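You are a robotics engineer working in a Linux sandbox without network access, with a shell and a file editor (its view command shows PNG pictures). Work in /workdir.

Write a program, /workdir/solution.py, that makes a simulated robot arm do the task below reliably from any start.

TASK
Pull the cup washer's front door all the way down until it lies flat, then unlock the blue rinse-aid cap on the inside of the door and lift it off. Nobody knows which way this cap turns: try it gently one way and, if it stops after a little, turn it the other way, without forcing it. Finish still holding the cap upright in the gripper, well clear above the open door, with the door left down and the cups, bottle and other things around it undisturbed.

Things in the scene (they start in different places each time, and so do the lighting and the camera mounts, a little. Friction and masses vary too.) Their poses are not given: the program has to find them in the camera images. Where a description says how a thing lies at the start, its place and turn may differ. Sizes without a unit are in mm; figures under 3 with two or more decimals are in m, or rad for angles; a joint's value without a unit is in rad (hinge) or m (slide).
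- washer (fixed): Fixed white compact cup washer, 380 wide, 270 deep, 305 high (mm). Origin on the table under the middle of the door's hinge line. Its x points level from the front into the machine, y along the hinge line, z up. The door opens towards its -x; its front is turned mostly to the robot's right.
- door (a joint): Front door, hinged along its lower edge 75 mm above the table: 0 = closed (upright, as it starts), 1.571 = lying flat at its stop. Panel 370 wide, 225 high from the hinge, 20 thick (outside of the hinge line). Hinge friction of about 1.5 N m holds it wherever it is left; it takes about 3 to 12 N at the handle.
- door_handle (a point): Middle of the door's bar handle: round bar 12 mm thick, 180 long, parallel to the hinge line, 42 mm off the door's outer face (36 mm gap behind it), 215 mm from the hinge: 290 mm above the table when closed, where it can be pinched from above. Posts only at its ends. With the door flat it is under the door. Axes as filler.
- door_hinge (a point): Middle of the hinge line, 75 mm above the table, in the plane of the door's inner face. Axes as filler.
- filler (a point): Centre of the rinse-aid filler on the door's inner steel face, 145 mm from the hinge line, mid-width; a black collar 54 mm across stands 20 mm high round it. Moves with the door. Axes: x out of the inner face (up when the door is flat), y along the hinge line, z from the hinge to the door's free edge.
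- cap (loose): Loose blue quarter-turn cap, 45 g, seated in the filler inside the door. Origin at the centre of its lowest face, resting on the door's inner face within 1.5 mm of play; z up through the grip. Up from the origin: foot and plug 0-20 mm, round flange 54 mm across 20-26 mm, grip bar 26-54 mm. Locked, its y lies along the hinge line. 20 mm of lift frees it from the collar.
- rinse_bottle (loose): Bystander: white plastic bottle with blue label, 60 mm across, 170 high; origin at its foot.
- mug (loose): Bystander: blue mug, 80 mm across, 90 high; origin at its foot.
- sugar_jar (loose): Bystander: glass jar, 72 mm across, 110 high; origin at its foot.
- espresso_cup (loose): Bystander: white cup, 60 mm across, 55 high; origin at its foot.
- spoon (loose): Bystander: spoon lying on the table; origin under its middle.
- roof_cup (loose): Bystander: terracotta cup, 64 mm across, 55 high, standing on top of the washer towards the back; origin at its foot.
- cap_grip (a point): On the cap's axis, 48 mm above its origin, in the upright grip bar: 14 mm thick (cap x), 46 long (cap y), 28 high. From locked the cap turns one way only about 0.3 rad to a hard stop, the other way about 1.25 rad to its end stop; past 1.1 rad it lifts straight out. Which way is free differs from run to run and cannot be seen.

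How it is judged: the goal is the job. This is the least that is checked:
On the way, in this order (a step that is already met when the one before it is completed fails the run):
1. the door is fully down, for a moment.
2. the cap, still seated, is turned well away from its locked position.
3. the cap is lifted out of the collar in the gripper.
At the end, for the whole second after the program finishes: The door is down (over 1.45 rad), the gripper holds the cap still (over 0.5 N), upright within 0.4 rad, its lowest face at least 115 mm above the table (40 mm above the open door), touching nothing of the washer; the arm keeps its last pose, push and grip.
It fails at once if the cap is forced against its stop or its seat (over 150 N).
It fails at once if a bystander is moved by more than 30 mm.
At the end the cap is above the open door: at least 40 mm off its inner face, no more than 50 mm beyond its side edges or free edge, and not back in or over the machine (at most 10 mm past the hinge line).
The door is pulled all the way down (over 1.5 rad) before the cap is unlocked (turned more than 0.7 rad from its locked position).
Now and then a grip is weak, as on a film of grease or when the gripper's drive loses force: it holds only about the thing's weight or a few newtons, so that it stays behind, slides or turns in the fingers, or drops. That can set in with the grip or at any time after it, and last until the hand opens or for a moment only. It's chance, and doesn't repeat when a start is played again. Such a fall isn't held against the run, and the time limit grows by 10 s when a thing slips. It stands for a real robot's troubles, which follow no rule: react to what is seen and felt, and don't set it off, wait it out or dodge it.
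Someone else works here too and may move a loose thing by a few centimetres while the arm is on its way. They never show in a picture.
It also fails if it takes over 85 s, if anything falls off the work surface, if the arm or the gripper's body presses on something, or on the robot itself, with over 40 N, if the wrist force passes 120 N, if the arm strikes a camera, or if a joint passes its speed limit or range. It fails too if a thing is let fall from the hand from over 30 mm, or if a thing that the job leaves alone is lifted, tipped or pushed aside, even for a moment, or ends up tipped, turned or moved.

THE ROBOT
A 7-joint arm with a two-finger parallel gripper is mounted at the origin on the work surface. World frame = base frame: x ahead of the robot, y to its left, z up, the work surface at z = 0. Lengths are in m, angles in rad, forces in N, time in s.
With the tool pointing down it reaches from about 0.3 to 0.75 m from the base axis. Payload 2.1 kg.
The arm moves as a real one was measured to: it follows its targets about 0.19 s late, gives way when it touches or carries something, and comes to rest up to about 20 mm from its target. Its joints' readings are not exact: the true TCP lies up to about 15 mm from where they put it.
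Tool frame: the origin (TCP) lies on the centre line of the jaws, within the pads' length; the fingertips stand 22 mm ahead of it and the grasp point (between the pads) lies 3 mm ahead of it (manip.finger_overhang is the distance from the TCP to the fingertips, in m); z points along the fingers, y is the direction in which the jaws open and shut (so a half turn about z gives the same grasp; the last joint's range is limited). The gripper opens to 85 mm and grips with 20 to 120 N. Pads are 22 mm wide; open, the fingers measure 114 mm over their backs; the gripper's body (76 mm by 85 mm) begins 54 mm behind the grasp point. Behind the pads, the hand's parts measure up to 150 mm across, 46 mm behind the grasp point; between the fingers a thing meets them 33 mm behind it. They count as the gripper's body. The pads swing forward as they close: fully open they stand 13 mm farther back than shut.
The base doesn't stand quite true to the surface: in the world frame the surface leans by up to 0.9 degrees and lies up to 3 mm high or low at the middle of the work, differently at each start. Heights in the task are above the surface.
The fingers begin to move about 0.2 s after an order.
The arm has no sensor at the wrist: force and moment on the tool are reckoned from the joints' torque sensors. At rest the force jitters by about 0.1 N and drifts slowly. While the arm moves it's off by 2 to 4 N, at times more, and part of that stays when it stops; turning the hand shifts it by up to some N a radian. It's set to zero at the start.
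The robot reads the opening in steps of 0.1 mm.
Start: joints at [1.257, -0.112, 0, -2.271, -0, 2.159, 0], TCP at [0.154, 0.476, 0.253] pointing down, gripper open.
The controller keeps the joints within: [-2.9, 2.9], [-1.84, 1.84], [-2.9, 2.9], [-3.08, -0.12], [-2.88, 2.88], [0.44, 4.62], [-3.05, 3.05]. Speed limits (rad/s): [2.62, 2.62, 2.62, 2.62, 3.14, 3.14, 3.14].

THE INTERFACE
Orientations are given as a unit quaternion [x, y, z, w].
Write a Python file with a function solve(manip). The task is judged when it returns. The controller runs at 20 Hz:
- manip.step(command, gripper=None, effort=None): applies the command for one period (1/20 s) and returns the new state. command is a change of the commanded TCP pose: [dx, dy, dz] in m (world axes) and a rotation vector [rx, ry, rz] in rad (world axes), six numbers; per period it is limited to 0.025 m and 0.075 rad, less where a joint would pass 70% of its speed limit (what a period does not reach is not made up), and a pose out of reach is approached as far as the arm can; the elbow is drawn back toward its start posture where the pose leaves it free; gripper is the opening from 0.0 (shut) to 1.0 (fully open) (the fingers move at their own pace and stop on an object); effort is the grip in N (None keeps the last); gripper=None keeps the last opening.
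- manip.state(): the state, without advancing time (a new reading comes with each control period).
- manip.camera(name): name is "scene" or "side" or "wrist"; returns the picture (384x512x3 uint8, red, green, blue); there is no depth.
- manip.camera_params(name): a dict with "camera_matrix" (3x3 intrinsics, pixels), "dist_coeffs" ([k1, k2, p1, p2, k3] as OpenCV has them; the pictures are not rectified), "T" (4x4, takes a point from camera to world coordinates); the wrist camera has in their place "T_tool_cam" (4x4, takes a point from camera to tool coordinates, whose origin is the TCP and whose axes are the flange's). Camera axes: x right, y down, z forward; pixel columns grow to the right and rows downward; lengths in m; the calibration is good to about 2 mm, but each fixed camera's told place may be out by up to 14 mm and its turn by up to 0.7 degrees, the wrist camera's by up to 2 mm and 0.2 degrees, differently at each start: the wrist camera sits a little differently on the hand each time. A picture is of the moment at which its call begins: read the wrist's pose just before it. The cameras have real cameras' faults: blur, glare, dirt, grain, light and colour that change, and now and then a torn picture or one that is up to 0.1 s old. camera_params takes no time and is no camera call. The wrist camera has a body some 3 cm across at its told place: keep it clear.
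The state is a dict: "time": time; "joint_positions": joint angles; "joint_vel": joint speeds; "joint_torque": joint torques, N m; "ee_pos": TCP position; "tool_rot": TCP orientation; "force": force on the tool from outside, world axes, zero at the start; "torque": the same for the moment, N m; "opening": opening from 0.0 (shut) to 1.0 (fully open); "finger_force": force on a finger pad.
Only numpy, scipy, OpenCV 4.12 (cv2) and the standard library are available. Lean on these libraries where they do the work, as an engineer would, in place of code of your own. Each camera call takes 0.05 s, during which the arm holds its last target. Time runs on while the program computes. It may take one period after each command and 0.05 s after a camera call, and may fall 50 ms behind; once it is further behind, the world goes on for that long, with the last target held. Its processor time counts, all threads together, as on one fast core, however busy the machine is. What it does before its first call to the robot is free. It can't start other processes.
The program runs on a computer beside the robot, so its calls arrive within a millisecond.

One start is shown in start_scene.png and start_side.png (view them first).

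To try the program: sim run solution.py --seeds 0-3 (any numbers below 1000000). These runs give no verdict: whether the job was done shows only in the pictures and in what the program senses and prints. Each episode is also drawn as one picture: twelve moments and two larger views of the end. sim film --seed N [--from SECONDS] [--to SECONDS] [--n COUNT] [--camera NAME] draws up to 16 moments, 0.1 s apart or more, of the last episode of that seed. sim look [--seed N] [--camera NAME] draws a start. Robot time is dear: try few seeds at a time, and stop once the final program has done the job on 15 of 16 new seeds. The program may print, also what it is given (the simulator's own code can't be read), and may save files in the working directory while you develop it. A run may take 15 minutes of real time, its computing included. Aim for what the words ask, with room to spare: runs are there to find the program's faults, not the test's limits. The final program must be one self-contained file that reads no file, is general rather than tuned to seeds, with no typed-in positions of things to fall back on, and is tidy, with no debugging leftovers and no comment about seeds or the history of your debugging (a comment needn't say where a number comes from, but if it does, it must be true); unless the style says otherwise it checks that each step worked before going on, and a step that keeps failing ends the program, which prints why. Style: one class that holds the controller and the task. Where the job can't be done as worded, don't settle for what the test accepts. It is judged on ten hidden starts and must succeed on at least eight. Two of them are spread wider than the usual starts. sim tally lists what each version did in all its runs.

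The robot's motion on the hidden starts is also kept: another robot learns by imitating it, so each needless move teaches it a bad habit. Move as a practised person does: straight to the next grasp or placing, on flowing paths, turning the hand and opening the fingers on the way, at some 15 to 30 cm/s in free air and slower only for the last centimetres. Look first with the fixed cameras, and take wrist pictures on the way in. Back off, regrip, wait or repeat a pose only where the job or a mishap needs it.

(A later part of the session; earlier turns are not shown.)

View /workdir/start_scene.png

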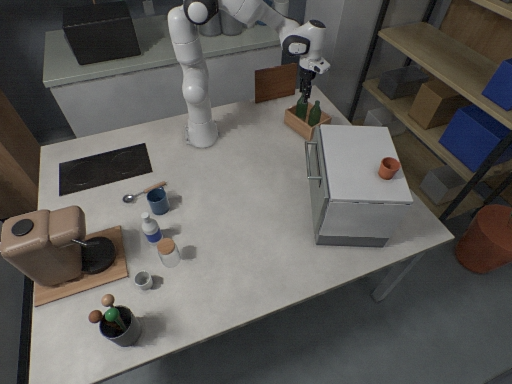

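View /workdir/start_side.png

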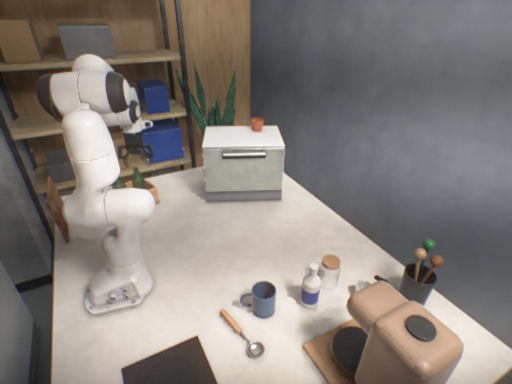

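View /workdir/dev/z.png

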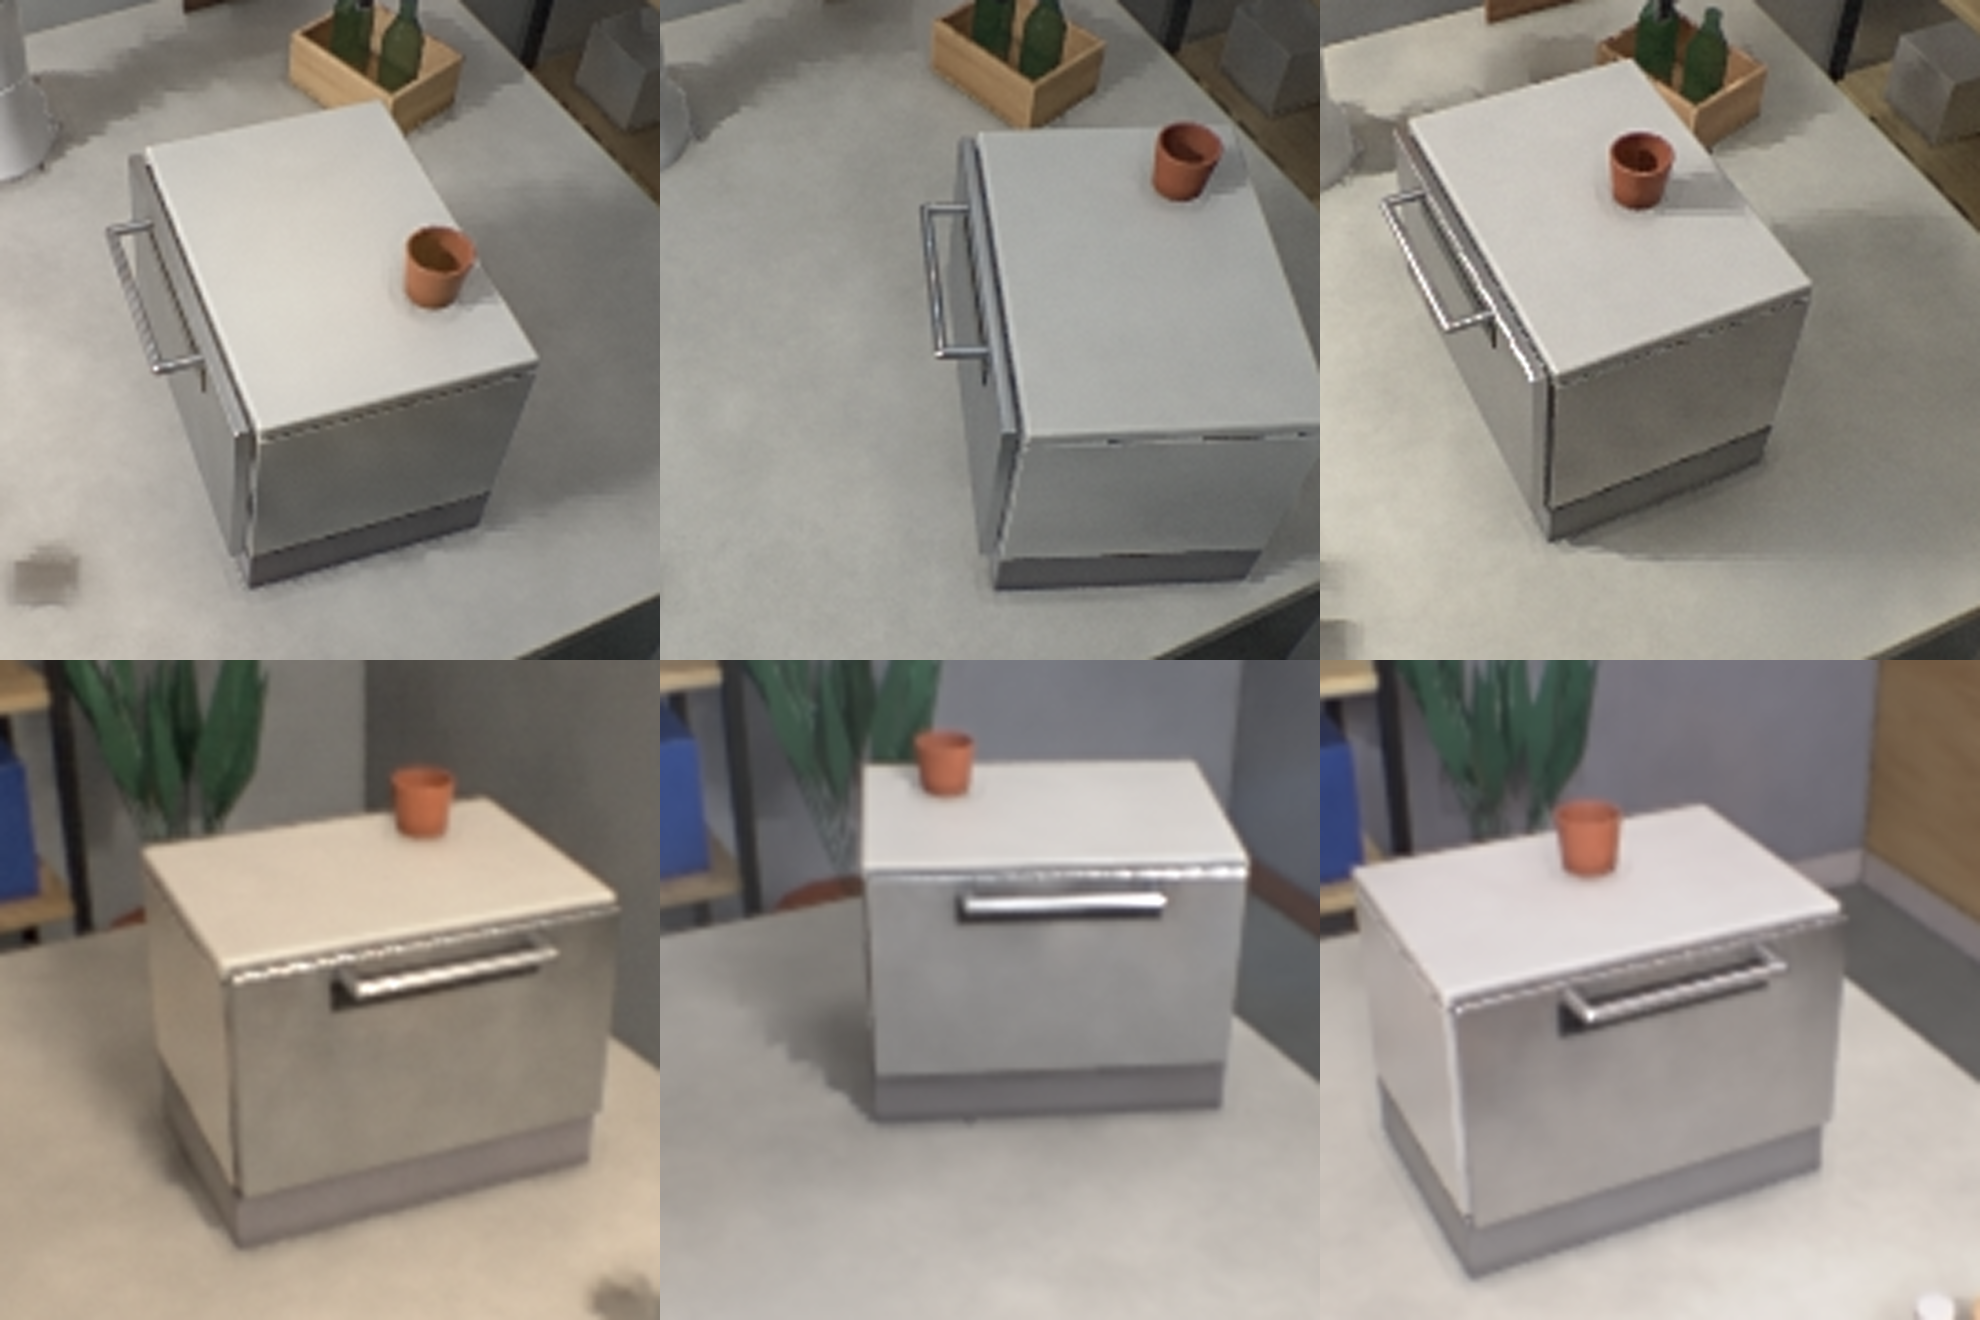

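```bash
cd /workdir; cat > dev/fit0.py <<'E'
import pickle,cv2,numpy as np,time
from scipy import ndimage
def rz(a):
    c,s=np.cos(a),np.sin(a); return np.array([[c,-s,0],[s,c,0],[0,0,1.]])
# level edges: (a, b, outward normal of the face that shows it or None)
def rect_edges():
    E=[]
    z=.305
    E+=[((0,-.19,z),(0,.19,z),None),((.27,-.19,z),(.27,.19,z),None),((0,-.19,z),(.27,-.19,z),None),((0,.19,z),(.27,.19,z),None)]
    E+=[((-.02,-.185,.075),(-.02,.185,.075),(-1,0,0)),((.005,-.185,0),(.005,.185,0),(-1,0,0))]
    for s in(-1,1):
        E+=[((0,s*.19,.06),(.27,s*.19,.06),(0,s,0)),((0.005,s*.185,0),(.265,s*.185,0),(0,s,0))]
    return E
def coarse(views):
    step=.005;n=220;c=np.array([.55,.3,0])
    best=[]
    E=rect_edges()
    for yaw in np.radians(np.arange(40,150,2.5)):
        R=rz(yaw);tot=0
        for g,K,T in views:
            P=K@np.linalg.inv(T)[:3];cache={};sc=0
            eye=R.T@(T[:3,3]-c)
            for a,b,nm in E:
                a=np.array(a);b=np.array(b)
                if nm is not None and np.dot(nm,eye-a)<0: continue
                z=a[2]
                if z not in cache:
                    o=c+R@np.array([-n/2*step,-n/2*step,z])
                    H=P@np.array([[*R[:,0]*step,0],[*R[:,1]*step,0],[*o,1]]).T
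                    cache[z]=cv2.warpPerspective(g,H,(n,n),flags=cv2.INTER_LINEAR|cv2.WARP_INVERSE_MAP,borderMode=cv2.BORDER_REPLICATE)
                alongx=abs(b[0]-a[0])>0.01
                L=int(np.linalg.norm(b-a)/step)|1
                d=cv2.Sobel(cache[z],cv2.CV_32F,int(not alongx),int(alongx),ksize=1)
                d=d/(np.abs(d)+.06)
                m=np.abs(cv2.blur(d,(L,1) if alongx else (1,L)))
                m=cv2.dilate(m,np.ones((3,3)))
                mid=(a+b)/2/step
                sc=sc+np.roll(m,(-int(round(mid[1])),-int(round(mid[0]))),(0,1))
            tot=tot+cv2.dilate(sc,np.ones((7,7)))+.1*sc
        tot=tot[45:-45,10:-60]
        j,i=np.unravel_index(tot.argmax(),tot.shape)
        best.append((tot.max(),*(c+R@np.array([(i+10-n/2)*step,(j+45-n/2)*step,0]))[:2],yaw))
    return np.array(best)
if __name__=='__main__':
  out=[]
  for s in range(20):
    d=pickle.load(open('data/s%d.pkl'%s,'rb'));views=[];ims=[]
    t=time.process_time()
    for n in('scene','side'):
        p=d[n+'_p'];im=cv2.undistort(d[n][0],p['camera_matrix'],p['dist_coeffs']);ims.append(im)
        g=np.log(cv2.GaussianBlur(cv2.cvtColor(im,cv2.COLOR_RGB2GRAY).astype('f4'),(0,0),.7)+10)
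        views.append((g,p['camera_matrix'],p['T']))
    B=coarse(views);b=B[B[:,0].argmax()]
    far=B[(np.abs(B[:,3]-b[3])>.15)|(np.hypot(*(B[:,1:3]-b[1:3]).T)>.05)]
    print(s,b.round(3),np.degrees(b[3]).round(),far[:,0].max().round(2),round(time.process_time()-t,2))
    row=[]
    for im,(g,K,T),(x0,y0) in zip(ims,views,((220,90),(150,90))):
        im=cv2.resize(im,None,fx=2,fy=2)
        for a,e,_ in rect_edges():
            q=(np.array([a,e])@rz(b[3]).T+[b[1],b[2],0]-T[:3,3])@T[:3,:3]@K.T;q=(q[:,:2]/q[:,2:]+.5)*2-.5
            cv2.line(im,tuple(q[0].round().astype(int)),tuple(q[1].round().astype(int)),(255,0,0),1)
        row.append(im[y0*2:y0*2+380,x0*2:x0*2+400 if x0>200 else x0*2+360])
    out.append(np.hstack(row))
  cv2.imwrite('dev/z.png',np.vstack([np.hstack(out[i*3:i*3+3]) for i in range(6)])[...,::-1])
E
python3 dev/fit0.py
```

View /workdir/dev/z.png

```text
0 [11.395  0.58   0.087  1.091] 63.0 6.05 0.34
1 [12.836  0.56   0.13   1.658] 95.0 6.9 0.28
2 [12.373  0.65   0.181  1.484] 85.0 7.36 0.28
3 [12.285  0.583  0.041  1.484] 85.0 7.22 0.28
4 [10.992  0.58   0.104  1.134] 65.0 5.93 0.28
5 [11.511  0.547  0.135  1.309] 75.0 6.18 0.27
6 [11.74   0.673  0.114  1.353] 78.0 6.21 0.27
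7 [11.355  0.474  0.195  1.222] 70.0 6.9 0.27
8 [12.47   0.62   0.32   1.571] 90.0 7.61 0.28
9 [13.18   0.5    0.07   1.571] 90.0 7.07 0.27
10 [11.032  0.646  0.217  1.178] 68.0 6.57 0.28
11 [11.468  0.455  0.262  1.134] 65.0 7.05 0.28
12 [10.243  0.454  0.271  1.222] 70.0 6.21 0.27
13 [11.029  0.556  0.128  1.309] 75.0 7.73 0.27
14 [12.847  0.504  0.208  1.614] 92.0 7.58 0.27
15 [11.442  0.506  0.111  1.134] 65.0 7.4 0.28
16 [12.568  0.441  0.17   1.658] 95.0 7.68 0.27
17 [12.809  0.544  0.132  1.353] 78.0 6.68 0.29
18 [10.765  0.479  0.278  1.134] 65.0 7.24 0.27
19 [10.905  0.465  0.33   1.178] 68.0 7.66 0.27
```

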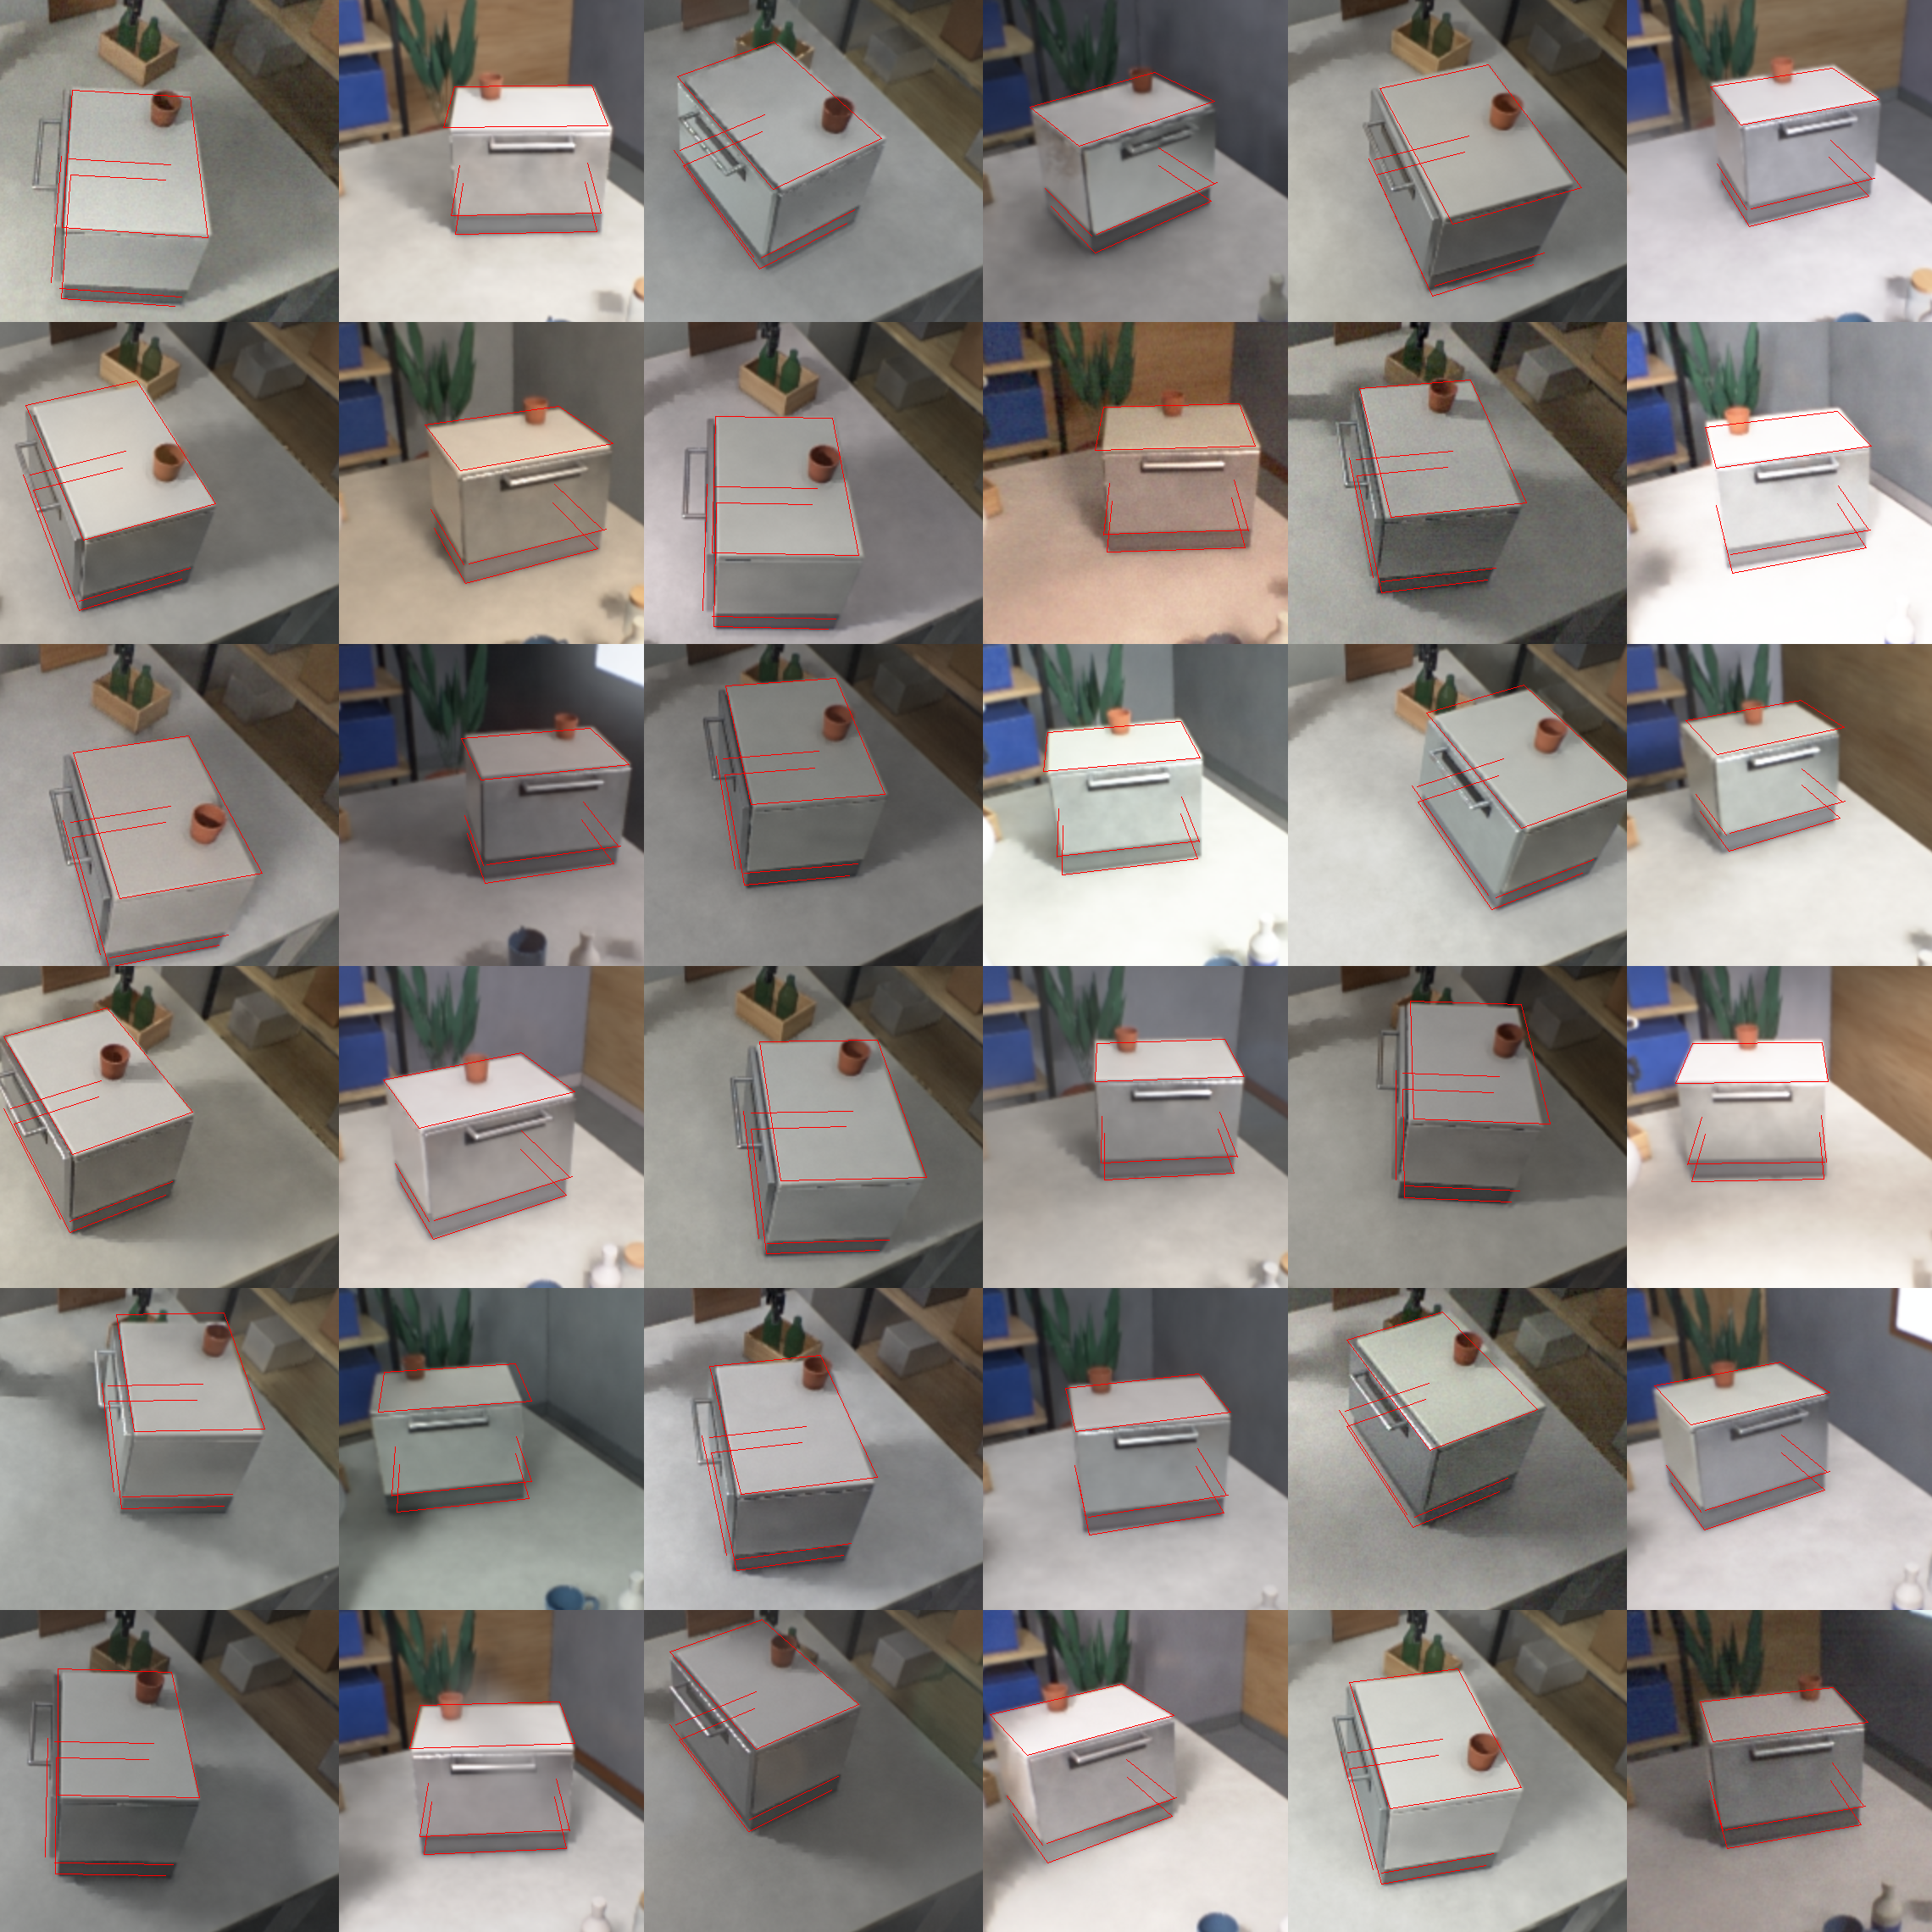

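```bash
cd /workdir; cat > dev/rec.py <<'E'


import pickle as _pk
class _Rec:
    def __init__(s,m): s.m=m; s.L={'steps':[],'pics':[],'par':{n:m.camera_params(n) for n in('scene','side','wrist')},'notes':[]}; s.finger_overhang=m.finger_overhang
    def state(s): return s.m.state()
    def camera_params(s,n): return s.m.camera_params(n)
    def camera(s,n):
        st=s.m.state(); im=s.m.camera(n); s.L['pics'].append((n,st,im)); return im
    def step(s,c,gripper=None,effort=None):
        st=s.m.step(c,gripper=gripper,effort=effort); s.L['steps'].append((np.array(c),gripper,effort,st)); return st
_solve=solve
def solve(manip):
    r=_Rec(manip)
    try: _solve(r)
    finally:
        n='/workdir/data/r_%d.pkl'%int(abs(r.L['par']['scene']['T'][:3].sum())*1e8)
        _pk.dump(r.L,open(n,'wb')); print('LOG',n)
E
cat > dev/go.sh <<'E'
#!/bin/bash
# go.sh program seeds
cd /workdir; cat $1 dev/rec.py > dev/run.py; sim run dev/run.py --seeds $2 > dev/last.log; grep -v LOG dev/last.log
python3 - <<'P'
import re,os
t=open('/workdir/dev/last.log').read()
for b in re.split(r'(?m)^(?=seed \d+:)',t):
    m=re.match(r'seed (\d+):',b); f=re.search(r'LOG (\S+)',b)
    if m and f: os.rename(f.group(1),'/workdir/data/r%s.pkl'%m.group(1))
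P
E
chmod +x dev/go.sh
sed '/^if __name__/,$d' dev/fit0.py > dev/e1.py; cat >> dev/e1.py <<'E'
from scipy.spatial.transform import Rotation as Rot, Slerp
from scipy.interpolate import BPoly
def solve(m):
    views=[]
    for n in('scene','side'):
        p=m.camera_params(n);im=cv2.undistort(m.camera(n),p['camera_matrix'],p['dist_coeffs'])
        g=np.log(cv2.GaussianBlur(cv2.cvtColor(im,cv2.COLOR_RGB2GRAY).astype('f4'),(0,0),.7)+10)
        views.append((g,p['camera_matrix'],p['T']))
    B=coarse(views);b=B[B[:,0].argmax()];print(b)
    R=rz(b[3]);o=np.array([b[1],b[2],0]);W=lambda *p:o+R@p
    s=m.state();p=s['ee_pos'];r=Rot.from_quat(s['tool_rot'])
    Rg=Rot.from_matrix(R@np.array([[0,-1,0],[-1,0,0],[0,0,-1.]]).T)
    P=np.array([p,p+[0,0,.22],W(-.062,.27,.44),W(-.062,.1,.43),W(-.062,.03,.42),W(-.062,.02,.35)])
    bz=BPoly(P[:,None],[0,1]);sl=Slerp([0,1],Rot.concatenate([r,Rg]))
    N=60
    for i in range(1,N+1):
        u=i/N;u=u*u*(3-2*u);pn=bz(u);v=min(1,i/(N*.7));rn=sl(v*v*(3-2*v))
        m.step([*(pn-p),*(rn*r.inv()).as_rotvec()],gripper=.42);p,r=pn,rn
        if i>=40 and i%4==0:m.camera('wrist')
    for i in range(14): m.step([0]*6)
    m.camera('wrist')
    for i in range(20): m.step([0,.0005,0,0,0,0])
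    for i in range(20): m.step([0,-.0005,0,0,0,0])
E
dev/go.sh dev/e1.py 0-3
cat > dev/pics.py <<'E'
import sys,pickle,cv2,numpy as np
ims=[]
for s in sys.argv[2:]:
    L=pickle.load(open('data/r%s.pkl'%s,'rb'))
    w=[(st,im) for n,st,im in L['pics'] if n=='wrist']
    for st,im in eval('w[%s]'%sys.argv[1]):
        im=im.copy();cv2.putText(im,'%s t%.2f z%.3f'%(s,st['time'],st['ee_pos'][2]),(5,18),0,.6,(255,0,0),2);ims.append(im)
while len(ims)%4: ims.append(ims[0]*0)
cv2.imwrite('dev/z.png',np.vstack([np.hstack(ims[i:i+4]) for i in range(0,len(ims),4)])[...,::-1])
E
python3 dev/pics.py ::2 0 1 2 3
```

View /workdir/dev/z.png

```text
seed 0: ran (7.69 s, 0.24 s of it while the program computed)
  peaks (forces smoothed over 0.04 s; joint_speed as a share of its limit): {'wrist_N': 1.29, 'joint_speed': 0.25}
  printed:
    [11.39489746  0.58007035  0.08705453  1.09083078]
seed 1: ran (7.87 s, 0.42 s of it while the program computed)
  peaks (forces smoothed over 0.04 s; joint_speed as a share of its limit): {'wrist_N': 1.23, 'joint_speed': 0.26}
  printed:
    [12.82727242  0.5598355   0.13021112  1.65806279]
seed 2: ran (7.82 s, 0.38 s of it while the program computed)
  peaks (forces smoothed over 0.04 s; joint_speed as a share of its limit): {'wrist_N': 1.16, 'joint_speed': 0.29}
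  printed:
    [12.37493992  0.64999429  0.18083145  1.48352986]
seed 3: ran (7.82 s, 0.38 s of it while the program computed)
  peaks (forces smoothed over 0.04 s; joint_speed as a share of its limit): {'wrist_N': 1.39, 'joint_speed': 0.29}
  printed:
    [12.28390884  0.58256599  0.04117679  1.48352986]
seed 0 drawn, picture: /workdir/pics/film_26_0.png
seed 1 drawn, picture: /workdir/pics/film_26_1.png
seed 2 drawn, picture: /workdir/pics/film_26_2.png
seed 3 drawn, picture: /workdir/pics/film_26_3.png
4 run
```

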